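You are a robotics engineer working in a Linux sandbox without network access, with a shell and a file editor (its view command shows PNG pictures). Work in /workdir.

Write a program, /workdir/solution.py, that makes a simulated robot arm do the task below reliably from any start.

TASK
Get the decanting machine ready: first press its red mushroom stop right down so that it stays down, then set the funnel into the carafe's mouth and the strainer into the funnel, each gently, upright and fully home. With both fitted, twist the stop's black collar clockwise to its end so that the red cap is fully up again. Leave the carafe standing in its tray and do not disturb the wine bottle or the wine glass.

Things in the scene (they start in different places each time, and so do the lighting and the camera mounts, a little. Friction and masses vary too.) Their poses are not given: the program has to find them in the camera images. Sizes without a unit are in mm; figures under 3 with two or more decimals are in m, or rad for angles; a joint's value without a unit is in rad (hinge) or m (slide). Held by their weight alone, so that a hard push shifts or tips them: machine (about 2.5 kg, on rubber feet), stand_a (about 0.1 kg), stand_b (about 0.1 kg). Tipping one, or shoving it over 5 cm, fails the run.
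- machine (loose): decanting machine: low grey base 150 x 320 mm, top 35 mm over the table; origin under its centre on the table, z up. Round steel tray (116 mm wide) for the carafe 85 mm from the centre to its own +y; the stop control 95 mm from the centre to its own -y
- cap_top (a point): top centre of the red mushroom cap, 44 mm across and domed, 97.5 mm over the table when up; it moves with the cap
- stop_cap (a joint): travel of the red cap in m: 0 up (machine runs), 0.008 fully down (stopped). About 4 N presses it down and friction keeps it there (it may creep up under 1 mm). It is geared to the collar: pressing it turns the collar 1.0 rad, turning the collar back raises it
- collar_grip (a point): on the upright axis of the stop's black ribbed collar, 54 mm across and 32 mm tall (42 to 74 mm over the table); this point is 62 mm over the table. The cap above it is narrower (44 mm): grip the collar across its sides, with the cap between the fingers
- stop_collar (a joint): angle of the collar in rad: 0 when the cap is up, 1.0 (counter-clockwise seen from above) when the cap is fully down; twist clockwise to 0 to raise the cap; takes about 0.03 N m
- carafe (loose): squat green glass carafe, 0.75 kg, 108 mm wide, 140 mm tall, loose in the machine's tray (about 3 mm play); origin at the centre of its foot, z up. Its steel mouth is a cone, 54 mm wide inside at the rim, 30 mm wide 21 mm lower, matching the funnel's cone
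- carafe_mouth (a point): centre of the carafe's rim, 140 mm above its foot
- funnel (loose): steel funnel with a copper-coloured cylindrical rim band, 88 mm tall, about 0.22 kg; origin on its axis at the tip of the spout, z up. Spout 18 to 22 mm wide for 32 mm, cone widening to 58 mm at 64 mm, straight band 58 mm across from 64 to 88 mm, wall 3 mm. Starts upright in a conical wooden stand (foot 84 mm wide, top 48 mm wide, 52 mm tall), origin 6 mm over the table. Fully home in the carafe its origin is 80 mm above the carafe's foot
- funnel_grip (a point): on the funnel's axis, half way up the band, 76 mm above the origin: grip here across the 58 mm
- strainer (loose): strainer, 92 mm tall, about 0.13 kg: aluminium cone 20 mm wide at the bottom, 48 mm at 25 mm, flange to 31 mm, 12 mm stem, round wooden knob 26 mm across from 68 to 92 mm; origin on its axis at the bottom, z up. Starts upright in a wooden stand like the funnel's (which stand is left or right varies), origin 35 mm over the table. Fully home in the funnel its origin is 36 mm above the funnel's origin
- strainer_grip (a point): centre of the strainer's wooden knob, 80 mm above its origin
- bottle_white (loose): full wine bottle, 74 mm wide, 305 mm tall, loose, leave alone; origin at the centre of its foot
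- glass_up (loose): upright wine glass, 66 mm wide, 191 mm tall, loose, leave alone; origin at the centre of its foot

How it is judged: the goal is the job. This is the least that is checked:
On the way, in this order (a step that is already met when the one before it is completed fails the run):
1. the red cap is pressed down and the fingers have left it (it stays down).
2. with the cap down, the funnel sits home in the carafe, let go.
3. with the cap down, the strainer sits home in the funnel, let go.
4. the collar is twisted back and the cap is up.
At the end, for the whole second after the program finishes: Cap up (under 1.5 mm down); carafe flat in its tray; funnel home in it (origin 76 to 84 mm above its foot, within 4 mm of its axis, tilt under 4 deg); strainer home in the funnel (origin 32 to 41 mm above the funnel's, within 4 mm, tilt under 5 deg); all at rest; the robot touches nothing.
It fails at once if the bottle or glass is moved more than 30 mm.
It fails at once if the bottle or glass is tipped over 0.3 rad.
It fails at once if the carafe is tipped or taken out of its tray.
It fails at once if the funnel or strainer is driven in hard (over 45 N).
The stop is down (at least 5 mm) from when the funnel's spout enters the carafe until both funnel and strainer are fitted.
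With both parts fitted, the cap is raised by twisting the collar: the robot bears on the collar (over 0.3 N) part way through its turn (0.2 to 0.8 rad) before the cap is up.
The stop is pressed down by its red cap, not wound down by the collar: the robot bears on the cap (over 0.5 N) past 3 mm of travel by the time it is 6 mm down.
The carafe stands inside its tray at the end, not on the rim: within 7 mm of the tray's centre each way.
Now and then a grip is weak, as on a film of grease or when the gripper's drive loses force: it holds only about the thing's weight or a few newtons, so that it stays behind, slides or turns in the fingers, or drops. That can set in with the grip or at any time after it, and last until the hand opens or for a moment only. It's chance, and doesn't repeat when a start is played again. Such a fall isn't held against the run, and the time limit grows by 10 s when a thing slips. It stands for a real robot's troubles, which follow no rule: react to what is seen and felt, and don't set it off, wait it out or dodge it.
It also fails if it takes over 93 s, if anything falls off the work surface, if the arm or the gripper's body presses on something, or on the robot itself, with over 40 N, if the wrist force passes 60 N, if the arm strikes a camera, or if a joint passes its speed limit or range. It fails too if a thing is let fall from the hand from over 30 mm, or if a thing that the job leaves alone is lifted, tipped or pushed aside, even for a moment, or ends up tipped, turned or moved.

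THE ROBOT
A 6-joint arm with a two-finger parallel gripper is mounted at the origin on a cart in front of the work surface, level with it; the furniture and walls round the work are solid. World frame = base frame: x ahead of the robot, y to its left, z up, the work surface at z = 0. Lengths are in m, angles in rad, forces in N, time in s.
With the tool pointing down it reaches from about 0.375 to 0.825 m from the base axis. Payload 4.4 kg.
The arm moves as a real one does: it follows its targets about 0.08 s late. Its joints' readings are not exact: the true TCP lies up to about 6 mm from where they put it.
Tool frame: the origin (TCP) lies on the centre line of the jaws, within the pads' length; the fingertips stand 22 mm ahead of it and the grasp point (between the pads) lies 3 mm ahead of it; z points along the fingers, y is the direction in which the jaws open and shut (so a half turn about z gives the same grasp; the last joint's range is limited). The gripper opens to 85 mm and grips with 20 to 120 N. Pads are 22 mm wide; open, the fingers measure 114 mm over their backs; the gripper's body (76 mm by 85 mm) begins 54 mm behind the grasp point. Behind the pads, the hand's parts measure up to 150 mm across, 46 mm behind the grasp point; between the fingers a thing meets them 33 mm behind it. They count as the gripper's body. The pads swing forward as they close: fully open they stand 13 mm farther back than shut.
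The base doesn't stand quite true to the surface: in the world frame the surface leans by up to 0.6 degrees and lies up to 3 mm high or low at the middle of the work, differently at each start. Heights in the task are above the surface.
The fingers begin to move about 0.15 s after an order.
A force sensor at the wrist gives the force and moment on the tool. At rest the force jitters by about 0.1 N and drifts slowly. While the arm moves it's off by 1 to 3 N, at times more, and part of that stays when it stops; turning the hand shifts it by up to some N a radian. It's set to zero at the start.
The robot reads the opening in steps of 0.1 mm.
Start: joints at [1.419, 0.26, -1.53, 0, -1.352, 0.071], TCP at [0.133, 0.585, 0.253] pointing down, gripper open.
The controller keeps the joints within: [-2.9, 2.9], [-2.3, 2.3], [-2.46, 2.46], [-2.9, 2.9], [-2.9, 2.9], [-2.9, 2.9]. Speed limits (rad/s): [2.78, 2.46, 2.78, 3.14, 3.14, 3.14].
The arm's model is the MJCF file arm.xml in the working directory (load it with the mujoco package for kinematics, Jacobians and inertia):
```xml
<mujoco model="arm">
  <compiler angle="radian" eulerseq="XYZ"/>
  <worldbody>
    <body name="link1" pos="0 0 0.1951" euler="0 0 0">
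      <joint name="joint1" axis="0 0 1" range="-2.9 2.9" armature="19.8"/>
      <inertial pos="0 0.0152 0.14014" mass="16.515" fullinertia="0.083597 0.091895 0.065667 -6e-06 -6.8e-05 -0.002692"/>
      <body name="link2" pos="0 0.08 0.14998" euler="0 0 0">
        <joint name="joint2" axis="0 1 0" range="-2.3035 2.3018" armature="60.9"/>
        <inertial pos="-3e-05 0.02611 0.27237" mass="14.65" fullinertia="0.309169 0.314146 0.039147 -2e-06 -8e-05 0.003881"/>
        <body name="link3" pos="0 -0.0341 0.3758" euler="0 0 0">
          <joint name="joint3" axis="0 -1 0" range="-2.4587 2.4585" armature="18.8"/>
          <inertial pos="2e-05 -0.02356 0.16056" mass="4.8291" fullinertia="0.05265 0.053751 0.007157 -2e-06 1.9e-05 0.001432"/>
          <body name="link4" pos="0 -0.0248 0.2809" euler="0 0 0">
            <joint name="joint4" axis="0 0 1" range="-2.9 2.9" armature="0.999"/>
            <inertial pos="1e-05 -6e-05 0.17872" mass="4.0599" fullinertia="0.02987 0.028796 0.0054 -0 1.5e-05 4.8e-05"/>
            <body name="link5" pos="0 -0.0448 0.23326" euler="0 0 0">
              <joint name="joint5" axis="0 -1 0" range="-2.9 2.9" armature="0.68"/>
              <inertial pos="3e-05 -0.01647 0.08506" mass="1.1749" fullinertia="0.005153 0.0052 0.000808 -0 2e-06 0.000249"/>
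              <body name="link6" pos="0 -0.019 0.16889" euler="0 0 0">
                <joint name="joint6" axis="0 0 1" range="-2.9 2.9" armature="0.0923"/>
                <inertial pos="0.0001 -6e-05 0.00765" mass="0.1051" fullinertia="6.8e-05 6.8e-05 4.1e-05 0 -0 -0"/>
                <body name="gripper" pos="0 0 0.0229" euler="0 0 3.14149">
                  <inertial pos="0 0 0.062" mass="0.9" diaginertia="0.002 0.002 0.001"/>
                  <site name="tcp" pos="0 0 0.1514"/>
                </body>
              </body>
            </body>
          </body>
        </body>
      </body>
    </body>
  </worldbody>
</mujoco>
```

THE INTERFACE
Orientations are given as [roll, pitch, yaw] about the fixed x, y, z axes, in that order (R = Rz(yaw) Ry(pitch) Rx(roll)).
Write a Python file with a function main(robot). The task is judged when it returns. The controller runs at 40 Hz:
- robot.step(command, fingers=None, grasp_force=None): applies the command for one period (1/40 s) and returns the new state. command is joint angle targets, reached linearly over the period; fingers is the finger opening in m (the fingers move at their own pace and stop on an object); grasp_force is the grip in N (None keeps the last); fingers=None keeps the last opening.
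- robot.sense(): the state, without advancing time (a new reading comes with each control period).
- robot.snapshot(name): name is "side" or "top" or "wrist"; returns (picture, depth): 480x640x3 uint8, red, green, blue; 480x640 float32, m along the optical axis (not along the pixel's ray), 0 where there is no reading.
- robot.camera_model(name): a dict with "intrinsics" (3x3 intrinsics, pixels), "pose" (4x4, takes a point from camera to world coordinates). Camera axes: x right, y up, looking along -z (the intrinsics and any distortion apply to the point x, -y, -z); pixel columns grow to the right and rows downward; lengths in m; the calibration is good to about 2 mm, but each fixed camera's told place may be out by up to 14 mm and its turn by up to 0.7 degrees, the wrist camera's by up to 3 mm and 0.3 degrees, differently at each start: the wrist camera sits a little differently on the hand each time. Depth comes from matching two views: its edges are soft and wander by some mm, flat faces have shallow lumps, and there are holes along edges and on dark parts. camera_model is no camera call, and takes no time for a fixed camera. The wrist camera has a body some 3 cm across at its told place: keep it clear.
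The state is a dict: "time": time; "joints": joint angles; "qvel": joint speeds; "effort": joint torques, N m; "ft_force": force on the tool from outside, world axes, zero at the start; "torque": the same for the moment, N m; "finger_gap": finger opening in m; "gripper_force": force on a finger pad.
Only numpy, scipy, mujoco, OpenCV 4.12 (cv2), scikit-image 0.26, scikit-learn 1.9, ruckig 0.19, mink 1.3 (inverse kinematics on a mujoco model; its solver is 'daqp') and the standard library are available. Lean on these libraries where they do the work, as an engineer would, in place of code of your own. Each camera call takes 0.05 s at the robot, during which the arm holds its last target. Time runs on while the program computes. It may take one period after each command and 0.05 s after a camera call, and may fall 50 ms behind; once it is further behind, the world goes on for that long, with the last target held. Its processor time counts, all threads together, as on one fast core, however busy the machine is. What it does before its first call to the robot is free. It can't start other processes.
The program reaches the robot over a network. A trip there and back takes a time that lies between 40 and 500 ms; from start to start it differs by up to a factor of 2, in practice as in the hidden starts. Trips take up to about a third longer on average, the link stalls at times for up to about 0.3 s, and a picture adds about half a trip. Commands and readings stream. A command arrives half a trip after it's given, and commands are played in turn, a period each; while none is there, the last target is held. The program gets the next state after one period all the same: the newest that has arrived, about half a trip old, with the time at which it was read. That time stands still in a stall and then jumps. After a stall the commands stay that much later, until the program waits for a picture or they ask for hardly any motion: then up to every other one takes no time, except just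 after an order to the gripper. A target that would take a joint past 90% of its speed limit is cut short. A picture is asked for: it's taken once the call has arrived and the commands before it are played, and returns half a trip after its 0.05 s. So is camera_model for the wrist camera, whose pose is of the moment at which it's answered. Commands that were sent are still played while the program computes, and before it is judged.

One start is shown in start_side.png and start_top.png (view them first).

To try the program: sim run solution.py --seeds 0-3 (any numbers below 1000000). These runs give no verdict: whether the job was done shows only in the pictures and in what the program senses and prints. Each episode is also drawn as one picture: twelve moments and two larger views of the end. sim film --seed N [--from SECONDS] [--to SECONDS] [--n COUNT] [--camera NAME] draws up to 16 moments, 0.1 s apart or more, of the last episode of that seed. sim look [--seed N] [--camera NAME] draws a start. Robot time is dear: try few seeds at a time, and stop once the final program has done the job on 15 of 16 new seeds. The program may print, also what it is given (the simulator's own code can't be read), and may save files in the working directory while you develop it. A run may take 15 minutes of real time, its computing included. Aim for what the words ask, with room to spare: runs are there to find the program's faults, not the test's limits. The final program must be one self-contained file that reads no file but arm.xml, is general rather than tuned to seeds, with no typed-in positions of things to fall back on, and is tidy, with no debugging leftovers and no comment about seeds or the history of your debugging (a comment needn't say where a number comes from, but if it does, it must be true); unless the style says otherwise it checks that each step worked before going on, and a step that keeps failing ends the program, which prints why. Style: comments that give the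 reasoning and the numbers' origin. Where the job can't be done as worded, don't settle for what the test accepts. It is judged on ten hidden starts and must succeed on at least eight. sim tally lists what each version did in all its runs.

View /workdir/start_side.png

View /workdir/start_top.png

```bash
cd /workdir; ls -la; cat arm.xml; sim --help; nproc; python -V
```

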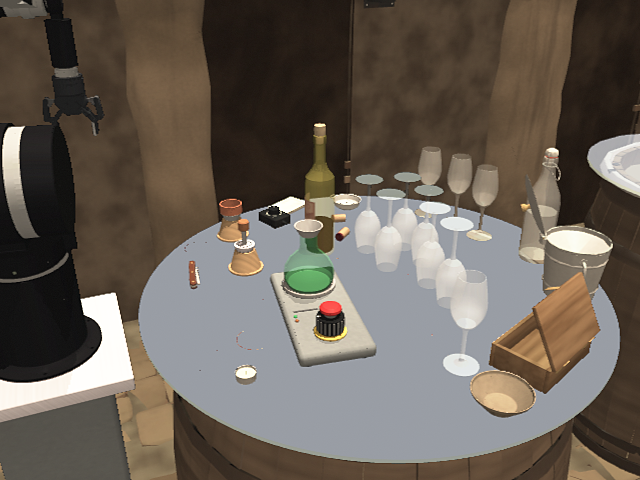

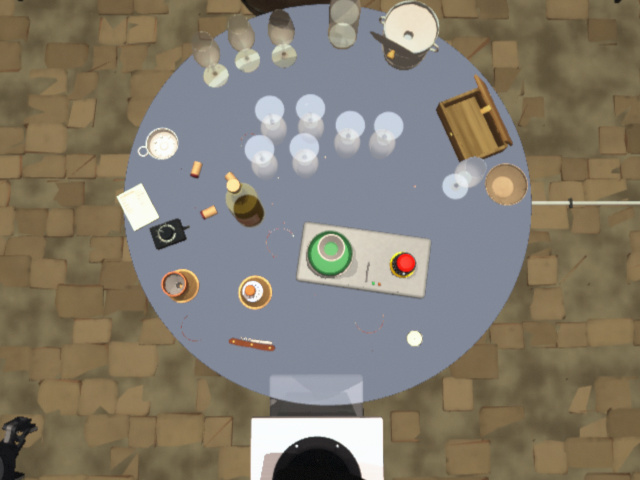

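```text
total 740
drwxr-xr-x  3 agent agent   4096 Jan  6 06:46 .
drwxr-xr-x 23 root  root    4096 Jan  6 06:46 ..
-rw-r--r--  1 agent agent   2074 Jan  1  1970 arm.xml
drwxr-xr-x  2 agent agent   4096 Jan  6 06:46 pics
-rw-r--r--  1 agent agent 371122 Jan  1  1970 start_side.png
-rw-r--r--  1 agent agent 367617 Jan  1  1970 start_top.png
<mujoco model="arm">
  <compiler angle="radian" eulerseq="XYZ"/>
  <worldbody>
    <body name="link1" pos="0 0 0.1951" euler="0 0 0">
      <joint name="joint1" axis="0 0 1" range="-2.9 2.9" armature="19.8"/>
      <inertial pos="0 0.0152 0.14014" mass="16.515" fullinertia="0.083597 0.091895 0.065667 -6e-06 -6.8e-05 -0.002692"/>
      <body name="link2" pos="0 0.08 0.14998" euler="0 0 0">
        <joint name="joint2" axis="0 1 0" range="-2.3035 2.3018" armature="60.9"/>
        <inertial pos="-3e-05 0.02611 0.27237" mass="14.65" fullinertia="0.309169 0.314146 0.039147 -2e-06 -8e-05 0.003881"/>
        <body name="link3" pos="0 -0.0341 0.3758" euler="0 0 0">
          <joint name="joint3" axis="0 -1 0" range="-2.4587 2.4585" armature="18.8"/>
          <inertial pos="2e-05 -0.02356 0.16056" mass="4.8291" fullinertia="0.05265 0.053751 0.007157 -2e-06 1.9e-05 0.001432"/>
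          <body name="link4" pos="0 -0.0248 0.2809" euler="0 0 0">
            <joint name="joint4" axis="0 0 1" range="-2.9 2.9" armature="0.999"/>
            <inertial pos="1e-05 -6e-05 0.17872" mass="4.0599" fullinertia="0.02987 0.028796 0.0054 -0 1.5e-05 4.8e-05"/>
            <body name="link5" pos="0 -0.0448 0.23326" euler="0 0 0">
              <joint name="joint5" axis="0 -1 0" range="-2.9 2.9" armature="0.68"/>
              <inertial pos="3e-05 -0.01647 0.08506" mass="1.1749" fullinertia="0.005153 0.0052 0.000808 -0 2e-06 0.000249"/>
              <body name="link6" pos="0 -0.019 0.16889" euler="0 0 0">
                <joint name="joint6" axis="0 0 1" range="-2.9 2.9" armature="0.0923"/>
                <inertial pos="0.0001 -6e-05 0.00765" mass="0.1051" fullinertia="6.8e-05 6.8e-05 4.1e-05 0 -0 -0"/>
                <body name="gripper" pos="0 0 0.0229" euler="0 0 3.14149">
                  <inertial pos="0 0 0.062" mass="0.9" diaginertia="0.002 0.002 0.001"/>
                  <site name="tcp" pos="0 0 0.1514"/>
                </body>
              </body>
            </body>
          </body>
        </body>
      </body>
    </body>
  </worldbody>
</mujoco>usage: sim [-h] {run,look,film,tally} ...

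positional arguments:
  {run,look,film,tally}

options:
  -h, --help            show this help message and exit
4
Python 3.13.15
```

```bash
cd /workdir; sim run --help; sim look --help; sim film --help; for s in 1 2 3 4 5 6; do sim look --seed $s --camera top; sim look --seed $s --camera side; done; ls pics
```

```text
usage: sim run [-h] [--seeds SEEDS] [--film] program

positional arguments:
  program

options:
  -h, --help     show this help message and exit
  --seeds SEEDS
  --film
usage: sim look [-h] [--seed SEED] [--camera CAMERA]

options:
  -h, --help       show this help message and exit
  --seed SEED
  --camera CAMERA
usage: sim film [-h] [--seed SEED] [--from START] [--to STOP] [--n N]
                [--camera CAMERA]

options:
  -h, --help       show this help message and exit
  --seed SEED
  --from START
  --to STOP
  --n N
  --camera CAMERA
picture: /workdir/pics/look_1.png
picture: /workdir/pics/look_2.png
picture: /workdir/pics/look_3.png
picture: /workdir/pics/look_4.png
picture: /workdir/pics/look_5.png
picture: /workdir/pics/look_6.png
picture: /workdir/pics/look_7.png
picture: /workdir/pics/look_8.png
picture: /workdir/pics/look_9.png
picture: /workdir/pics/look_10.png
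picture: /workdir/pics/look_11.png
picture: /workdir/pics/look_12.png
look_1.png
look_10.png
look_11.png
look_12.png
look_2.png
look_3.png
look_4.png
look_5.png
look_6.png
look_7.png
look_8.png
look_9.png
```

```bash
cd /workdir; python -c "
import cv2,numpy as np
im=[cv2.imread(f'pics/look_{i}.png') for i in range(1,13)]
print(im[0].shape)
cv2.imwrite('m_top.png',np.vstack([np.hstack(im[0:6:2]),np.hstack(im[6:12:2])]))
cv2.imwrite('m_side.png',np.vstack([np.hstack(im[1:6:2]),np.hstack(im[7:12:2])]))
"
```

View /workdir/m_top.png

View /workdir/m_side.png

```text
(480, 640, 3)
```

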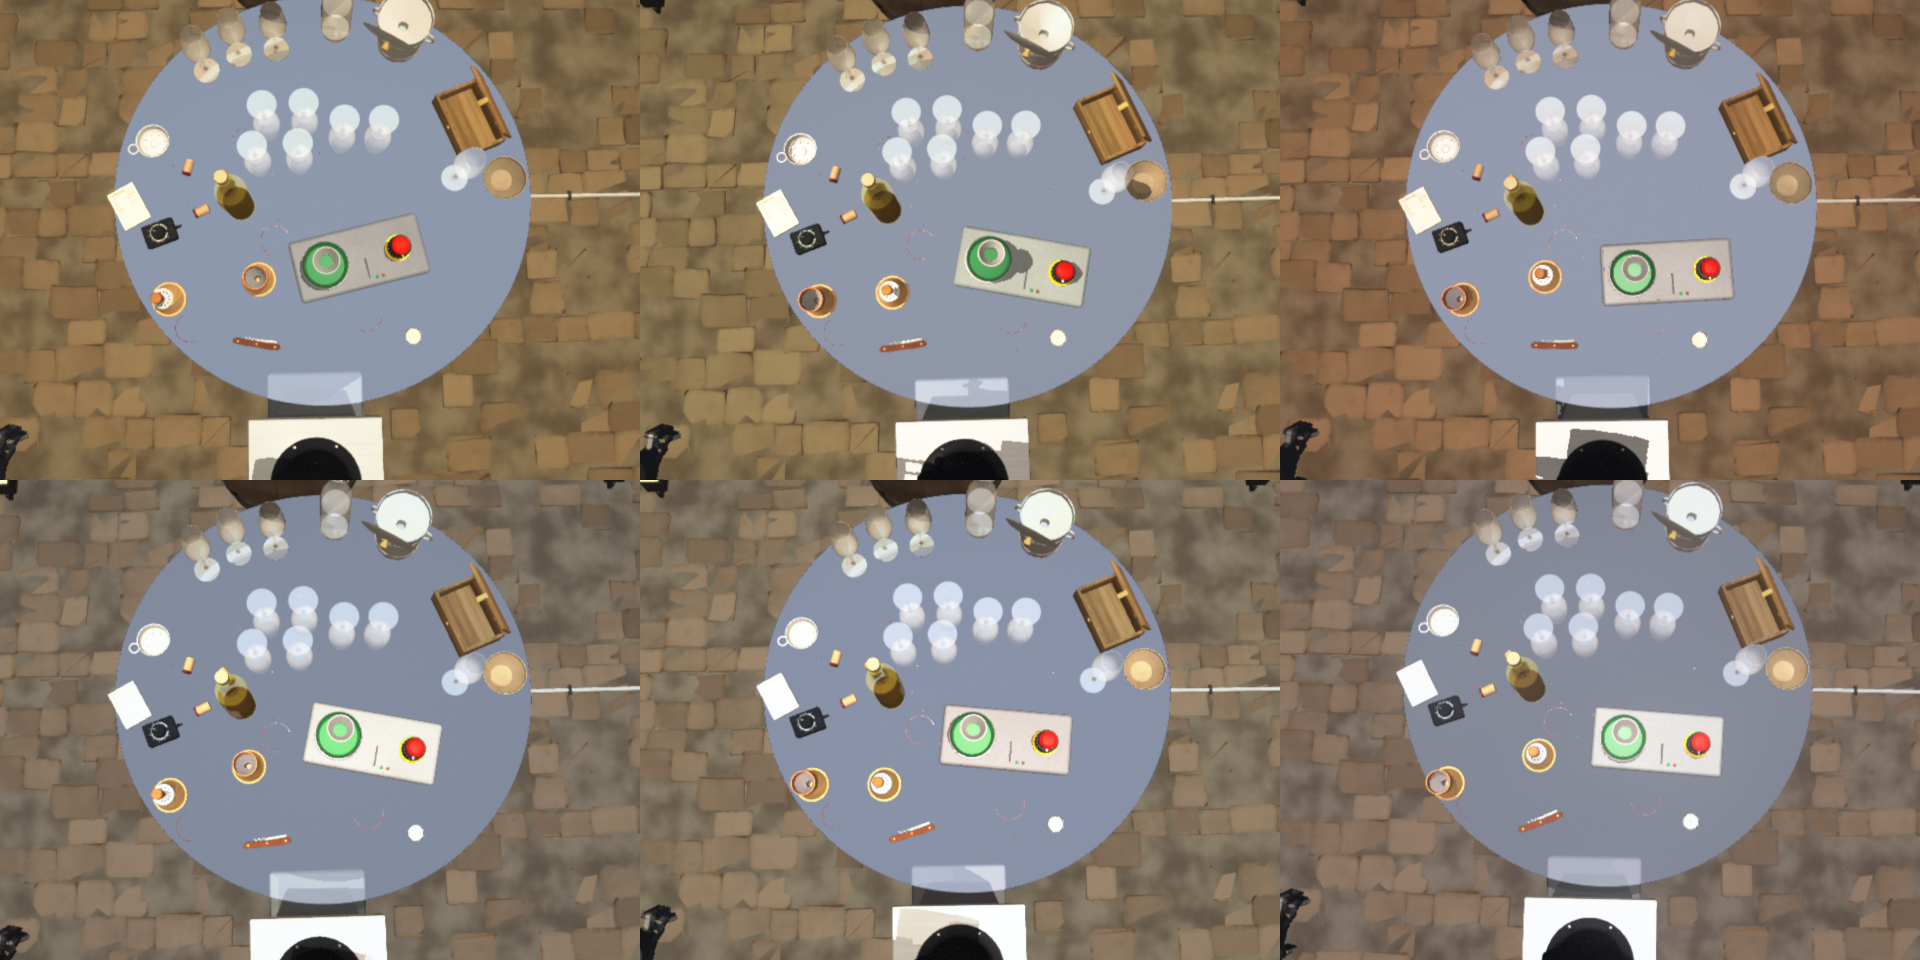

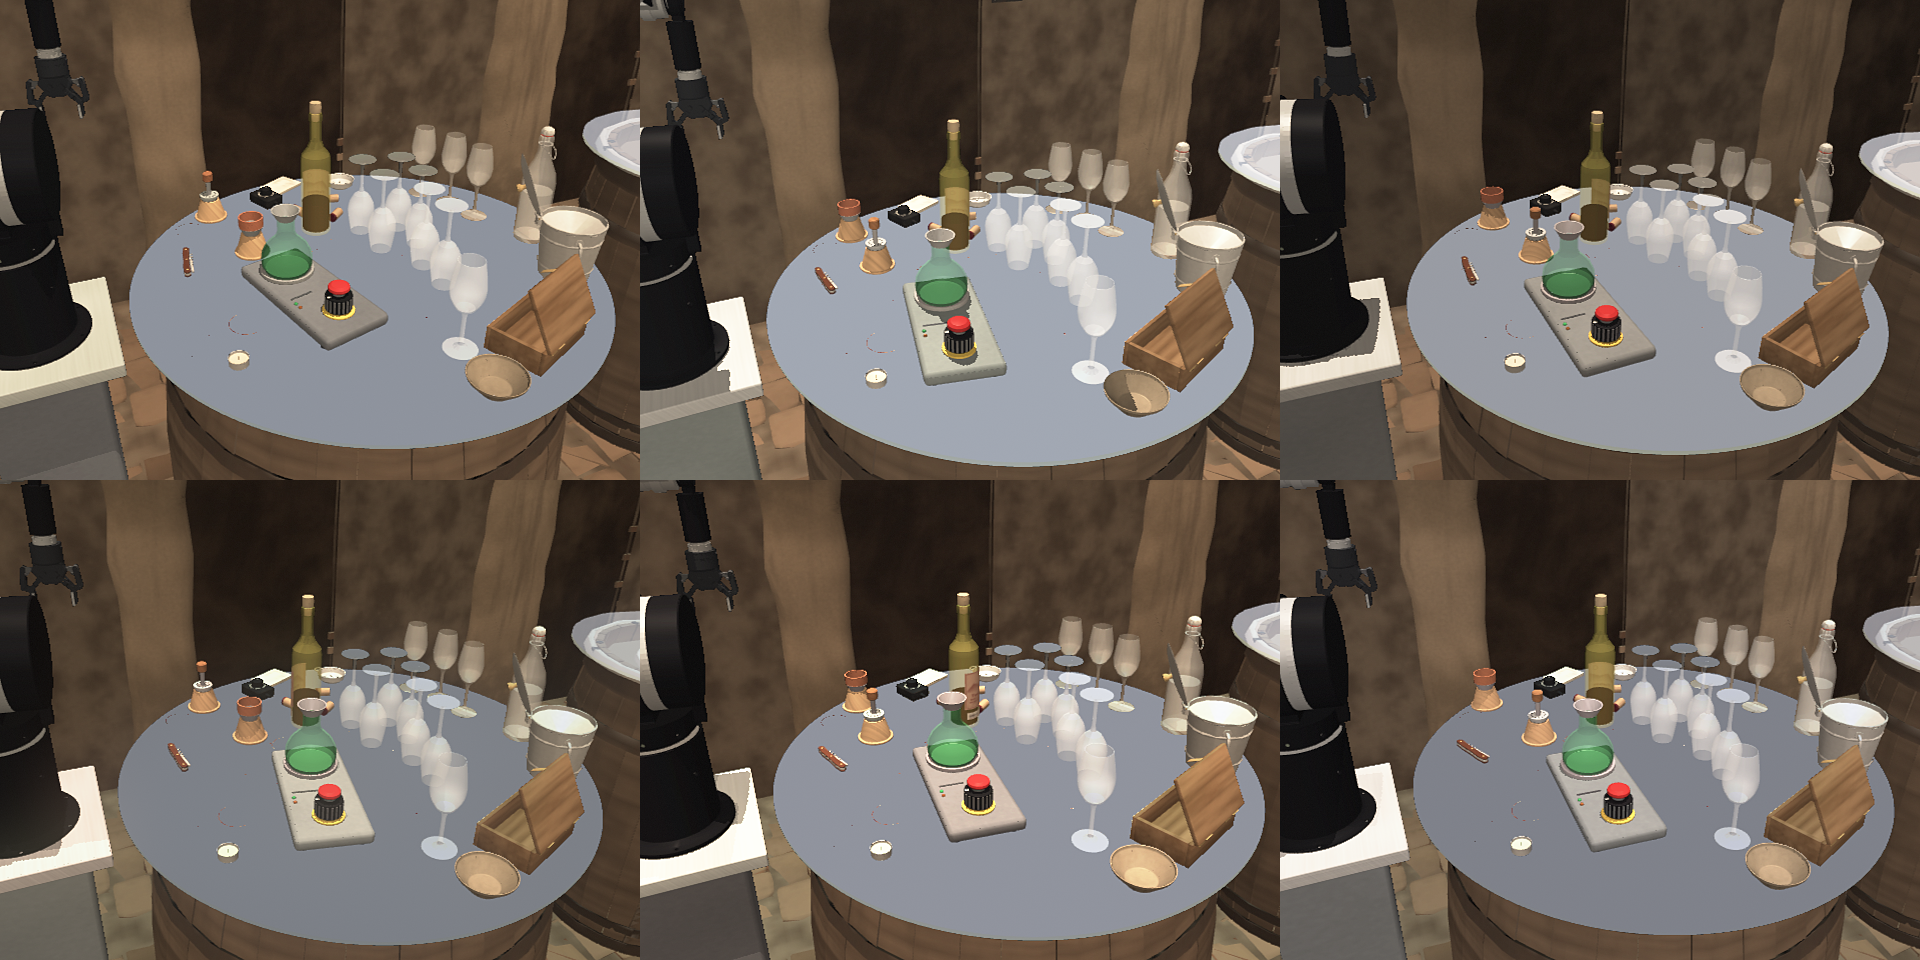

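```bash
cd /workdir; mkdir -p data; cat > probe0.py <<'E'
import numpy as np, pickle, time
def main(robot):
    s=robot.sense(); print(s)
    out={}
    for n in ['top','side','wrist']:
        t=robot.sense()['time']
        rgb,d=robot.snapshot(n); t1=robot.sense()['time']; m=robot.camera_model(n)
        print(n,t,t1,robot.sense()['time'],m)
        out[n]=(rgb,d,m)
    out['q']=s['joints']
    pickle.dump(out,open('data/p0_%d.pkl'%int(time.time()*1000%1e9),'wb'))
E
sim run probe0.py --seeds 1; ls data
```

```text
seed 1: ran (1.82 s)
  peaks (forces smoothed over 0.04 s; joint_speed as a share of its limit): {'wrist_N': 0.04, 'joint_speed': 0.0}
  printed:
    {'time': 0.0, 'joints': array([ 1.41920837e+00,  2.60514582e-01, -1.53044346e+00,  6.40353404e-05,
           -1.35169382e+00,  7.13096478e-02]), 'qvel': array([-0.00060682,  0.00051063, -0.00282252, -0.00031784,  0.0033288 ,
            0.00253551]), 'effort': array([-4.93840638e-01, -5.63312108e+01,  3.59383900e+01, -1.31757054e+00,
           -6.73672788e-03,  8.00396914e-03]), 'ft_force': array([0., 0., 0.]), 'torque': array([0.00489055, 0.00326018, 0.00184281]), 'gripper_force': 0.0, 'finger_gap': 0.08535}
    top 0.0 0.1167 0.1167 {'intrinsics': array([[581.62632537,   0.        , 318.31375444],
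           [  0.        , 581.62632537, 241.88201648],
           [  0.        ,   0.        ,   1.        ]]), 'pose': array([[-1.89040114e-02,  9.93865887e-01, -1.08964386e-01,
             4.06656516e-01],
           [-9.99821292e-01, -1.88078786e-02,  1.91001992e-03,
             4.13308668e-03],
           [-1.51085302e-04,  1.08981020e-01,  9.94043819e-01,
             1.42087404e+00],
           [ 0.00000000e+00,  0.00000000e+00,  0.00000000e+00,
             1.00000000e+00]])}
    side 0.1167 0.275 0.275 {'intrinsics': array([[619.45374749,   0.        , 309.05524345],
           [  0.        , 619.45374749, 231.39064304],
           [  0.        ,   0.        ,   1.        ]]), 'pose': array([[ 0.92329283,  0.20152956, -0.32698042,  0.14439828],
           [-0.38361092,  0.44101807, -0.81138507, -1.09442537],
           [-0.0193138 ,  0.87457927,  0.48449776,  0.73959885],
           [ 0.        ,  0.        ,  0.        ,  1.        ]])}
    wrist 0.275 0.425 0.4917 {'intrinsics': array([[473.00384175,   0.        , 318.01353141],
           [  0.        , 473.00384175, 233.14198306],
           [  0.        ,   0.        ,   1.        ]]), 'pose': array([[ 9.74994754e-01,  2.14549566e-01,  5.79112530e-02,
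             1.62327980e-01],
           [-2.22226653e-01,  9.40436982e-01,  2.57281164e-01,
             6.46058081e-01],
           [ 7.37678118e-04, -2.63717210e-01,  9.64599756e-01,
             3.72232706e-01],
           [ 0.00000000e+00,  0.00000000e+00,  0.00000000e+00,
             1.00000000e+00]])}
1 run
p0_218136685.pkl
```

```bash
cd /workdir; cat > v0.py <<'E'
import pickle,glob,numpy as np,cv2,mujoco
o=pickle.load(open(glob.glob('data/p0_*')[0],'rb'))
m=mujoco.MjModel.from_xml_path('arm.xml');d=mujoco.MjData(m);d.qpos[:]=o['q'];mujoco.mj_kinematics(m,d)
T=np.eye(4);T[:3,:3]=d.site_xmat[0].reshape(3,3);T[:3,3]=d.site_xpos[0]
np.set_printoptions(precision=4,suppress=True)
print(T);print(np.linalg.inv(T)@o['wrist'][2]['pose'])
rows=[]
for n in ['top','side','wrist']:
    rgb,dp,c=o[n];K=c['intrinsics'];P=c['pose']
    v,u=np.mgrid[:480,:640]
    X=np.stack([(u-K[0,2])/K[0,0]*dp,-(v-K[1,2])/K[1,1]*dp,-dp],-1)@P[:3,:3].T+P[:3,3]
    z=cv2.applyColorMap(np.clip((X[...,2]+.02)/.22*255,0,255).astype(np.uint8),cv2.COLORMAP_TURBO);z[dp==0]=0
    rows.append(np.vstack([rgb[...,::-1],z]))
cv2.imwrite('v.png',np.hstack(rows))
E
python v0.py
```

View /workdir/v.png

```text
[[ 0.221   0.9753 -0.0002  0.1325]
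 [ 0.9753 -0.221  -0.001   0.5849]
 [-0.0011  0.     -1.      0.2527]
 [ 0.      0.      0.      1.    ]]
[[-0.0013  0.9649  0.2627  0.0661]
 [ 1.      0.0014 -0.0004  0.0156]
 [-0.0007  0.2627 -0.9649 -0.1196]
 [ 0.      0.      0.      1.    ]]
```

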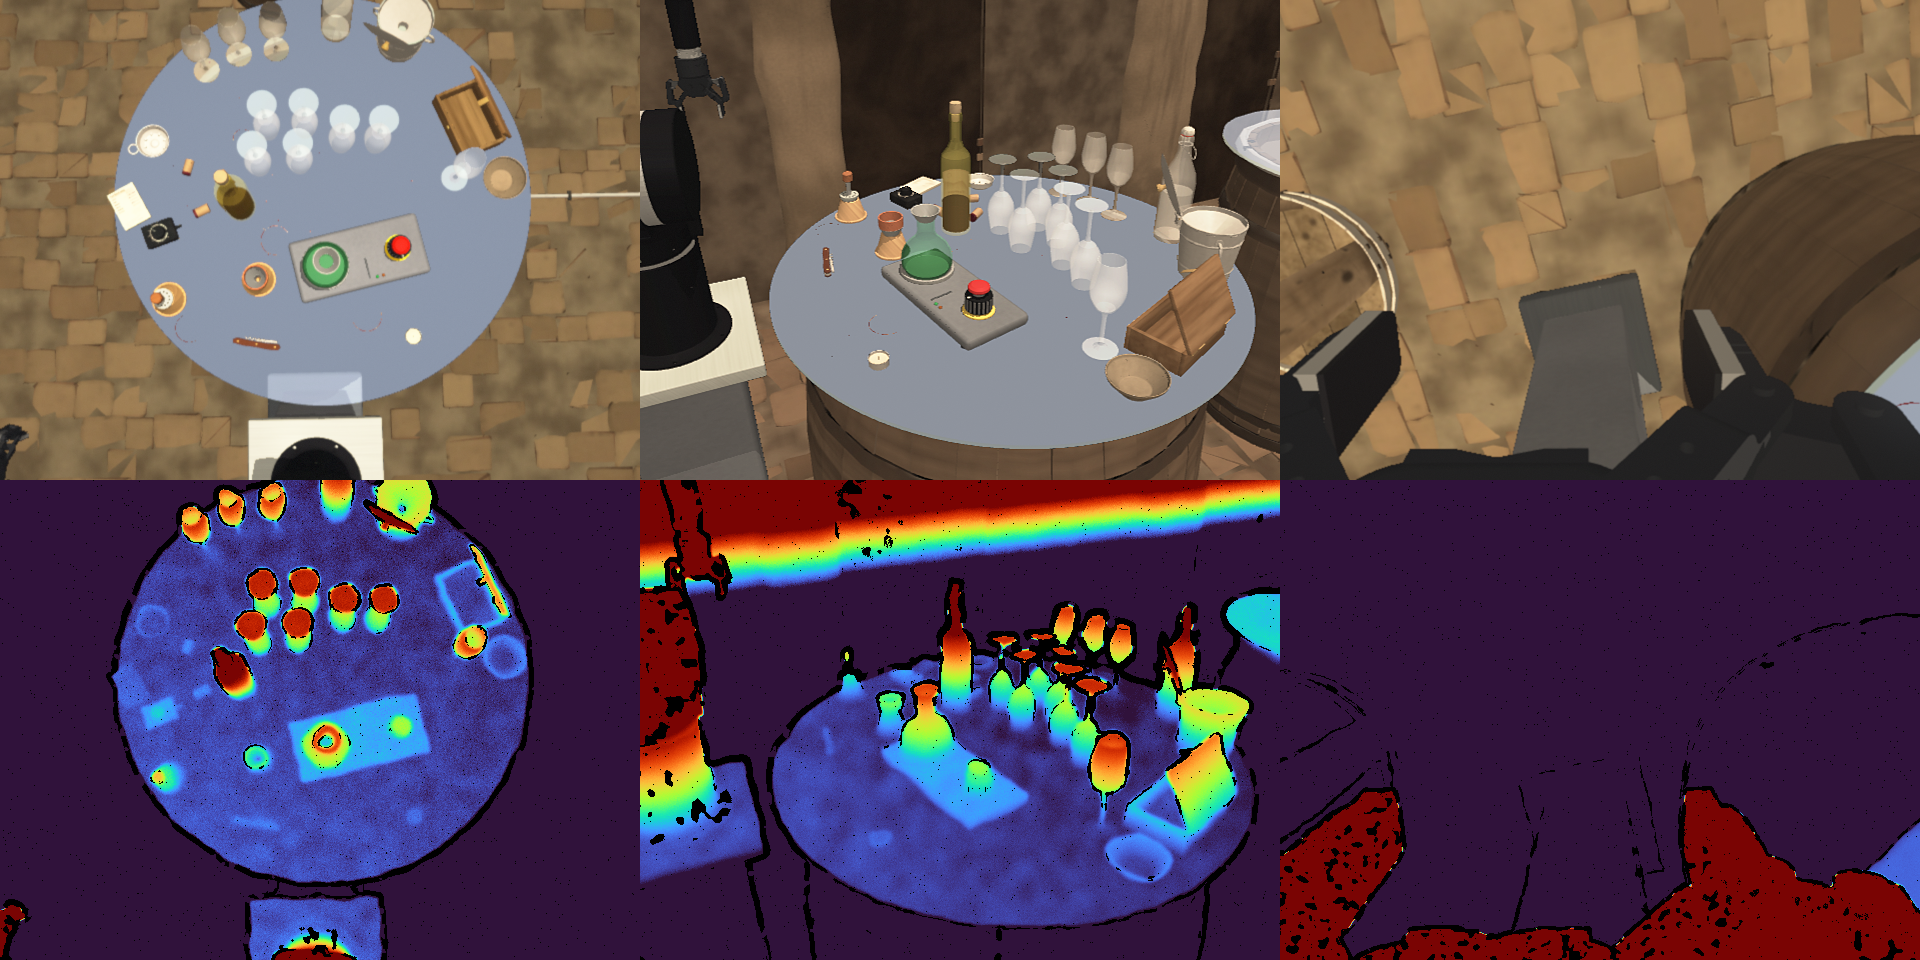

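```bash
cd /workdir; rm data/*; cat > probe0.py <<'E'
import numpy as np, pickle, time
def main(robot):
    s=robot.sense()
    out={}
    for n in ['top','side','wrist']:
        t=robot.sense()['time']
        rgb,d=robot.snapshot(n); t1=robot.sense()['time']; m=robot.camera_model(n)
        print(n,round(t1-t,3),round(robot.sense()['time']-t1,3), list(m))
        out[n]=(rgb,d,m)
    out['q']=s['joints']
    f='data/p0_%d.pkl'%int(time.time()*1000%1e9); print(f)
    pickle.dump(out,open(f,'wb'))
E
sim run probe0.py --seeds 0-7 | grep -v peaks; ls data
```

```text
seed 0: ran (1.82 s)
  printed:
    top 0.117 0.0 ['intrinsics', 'pose']
    side 0.15 0.0 ['intrinsics', 'pose']
    wrist 0.158 0.067 ['intrinsics', 'pose']
    data/p0_218237369.pkl
seed 1: ran (1.82 s)
  printed:
    top 0.117 0.0 ['intrinsics', 'pose']
    side 0.158 0.0 ['intrinsics', 'pose']
    wrist 0.15 0.067 ['intrinsics', 'pose']
    data/p0_218231034.pkl
seed 2: ran (1.73 s)
  printed:
    top 0.1 0.0 ['intrinsics', 'pose']
    side 0.133 0.0 ['intrinsics', 'pose']
    wrist 0.125 0.05 ['intrinsics', 'pose']
    data/p0_218236682.pkl
seed 3: ran (1.82 s)
  printed:
    top 0.117 0.0 ['intrinsics', 'pose']
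    side 0.15 0.0 ['intrinsics', 'pose']
    wrist 0.15 0.067 ['intrinsics', 'pose']
    data/p0_218236978.pkl
seed 4: ran (1.89 s, 0.07 s of it while the program computed)
  printed:
    top 0.117 0.0 ['intrinsics', 'pose']
    side 0.15 0.0 ['intrinsics', 'pose']
    wrist 0.15 0.067 ['intrinsics', 'pose']
    data/p0_218244162.pkl
seed 5: ran (1.7 s)
  printed:
    top 0.092 0.0 ['intrinsics', 'pose']
    side 0.125 0.0 ['intrinsics', 'pose']
    wrist 0.117 0.05 ['intrinsics', 'pose']
    data/p0_218248926.pkl
seed 6: ran (1.7 s)
  printed:
    top 0.1 0.0 ['intrinsics', 'pose']
    side 0.117 0.0 ['intrinsics', 'pose']
    wrist 0.117 0.05 ['intrinsics', 'pose']
    data/p0_218249613.pkl
seed 7: ran (1.76 s)
  printed:
    top 0.108 0.0 ['intrinsics', 'pose']
    side 0.133 0.0 ['intrinsics', 'pose']
    wrist 0.133 0.058 ['intrinsics', 'pose']
    data/p0_218251733.pkl
8 run
p0_218231034.pkl
p0_218236682.pkl
p0_218236978.pkl
p0_218237369.pkl
p0_218244162.pkl
p0_218248926.pkl
p0_218249613.pkl
p0_218251733.pkl
```

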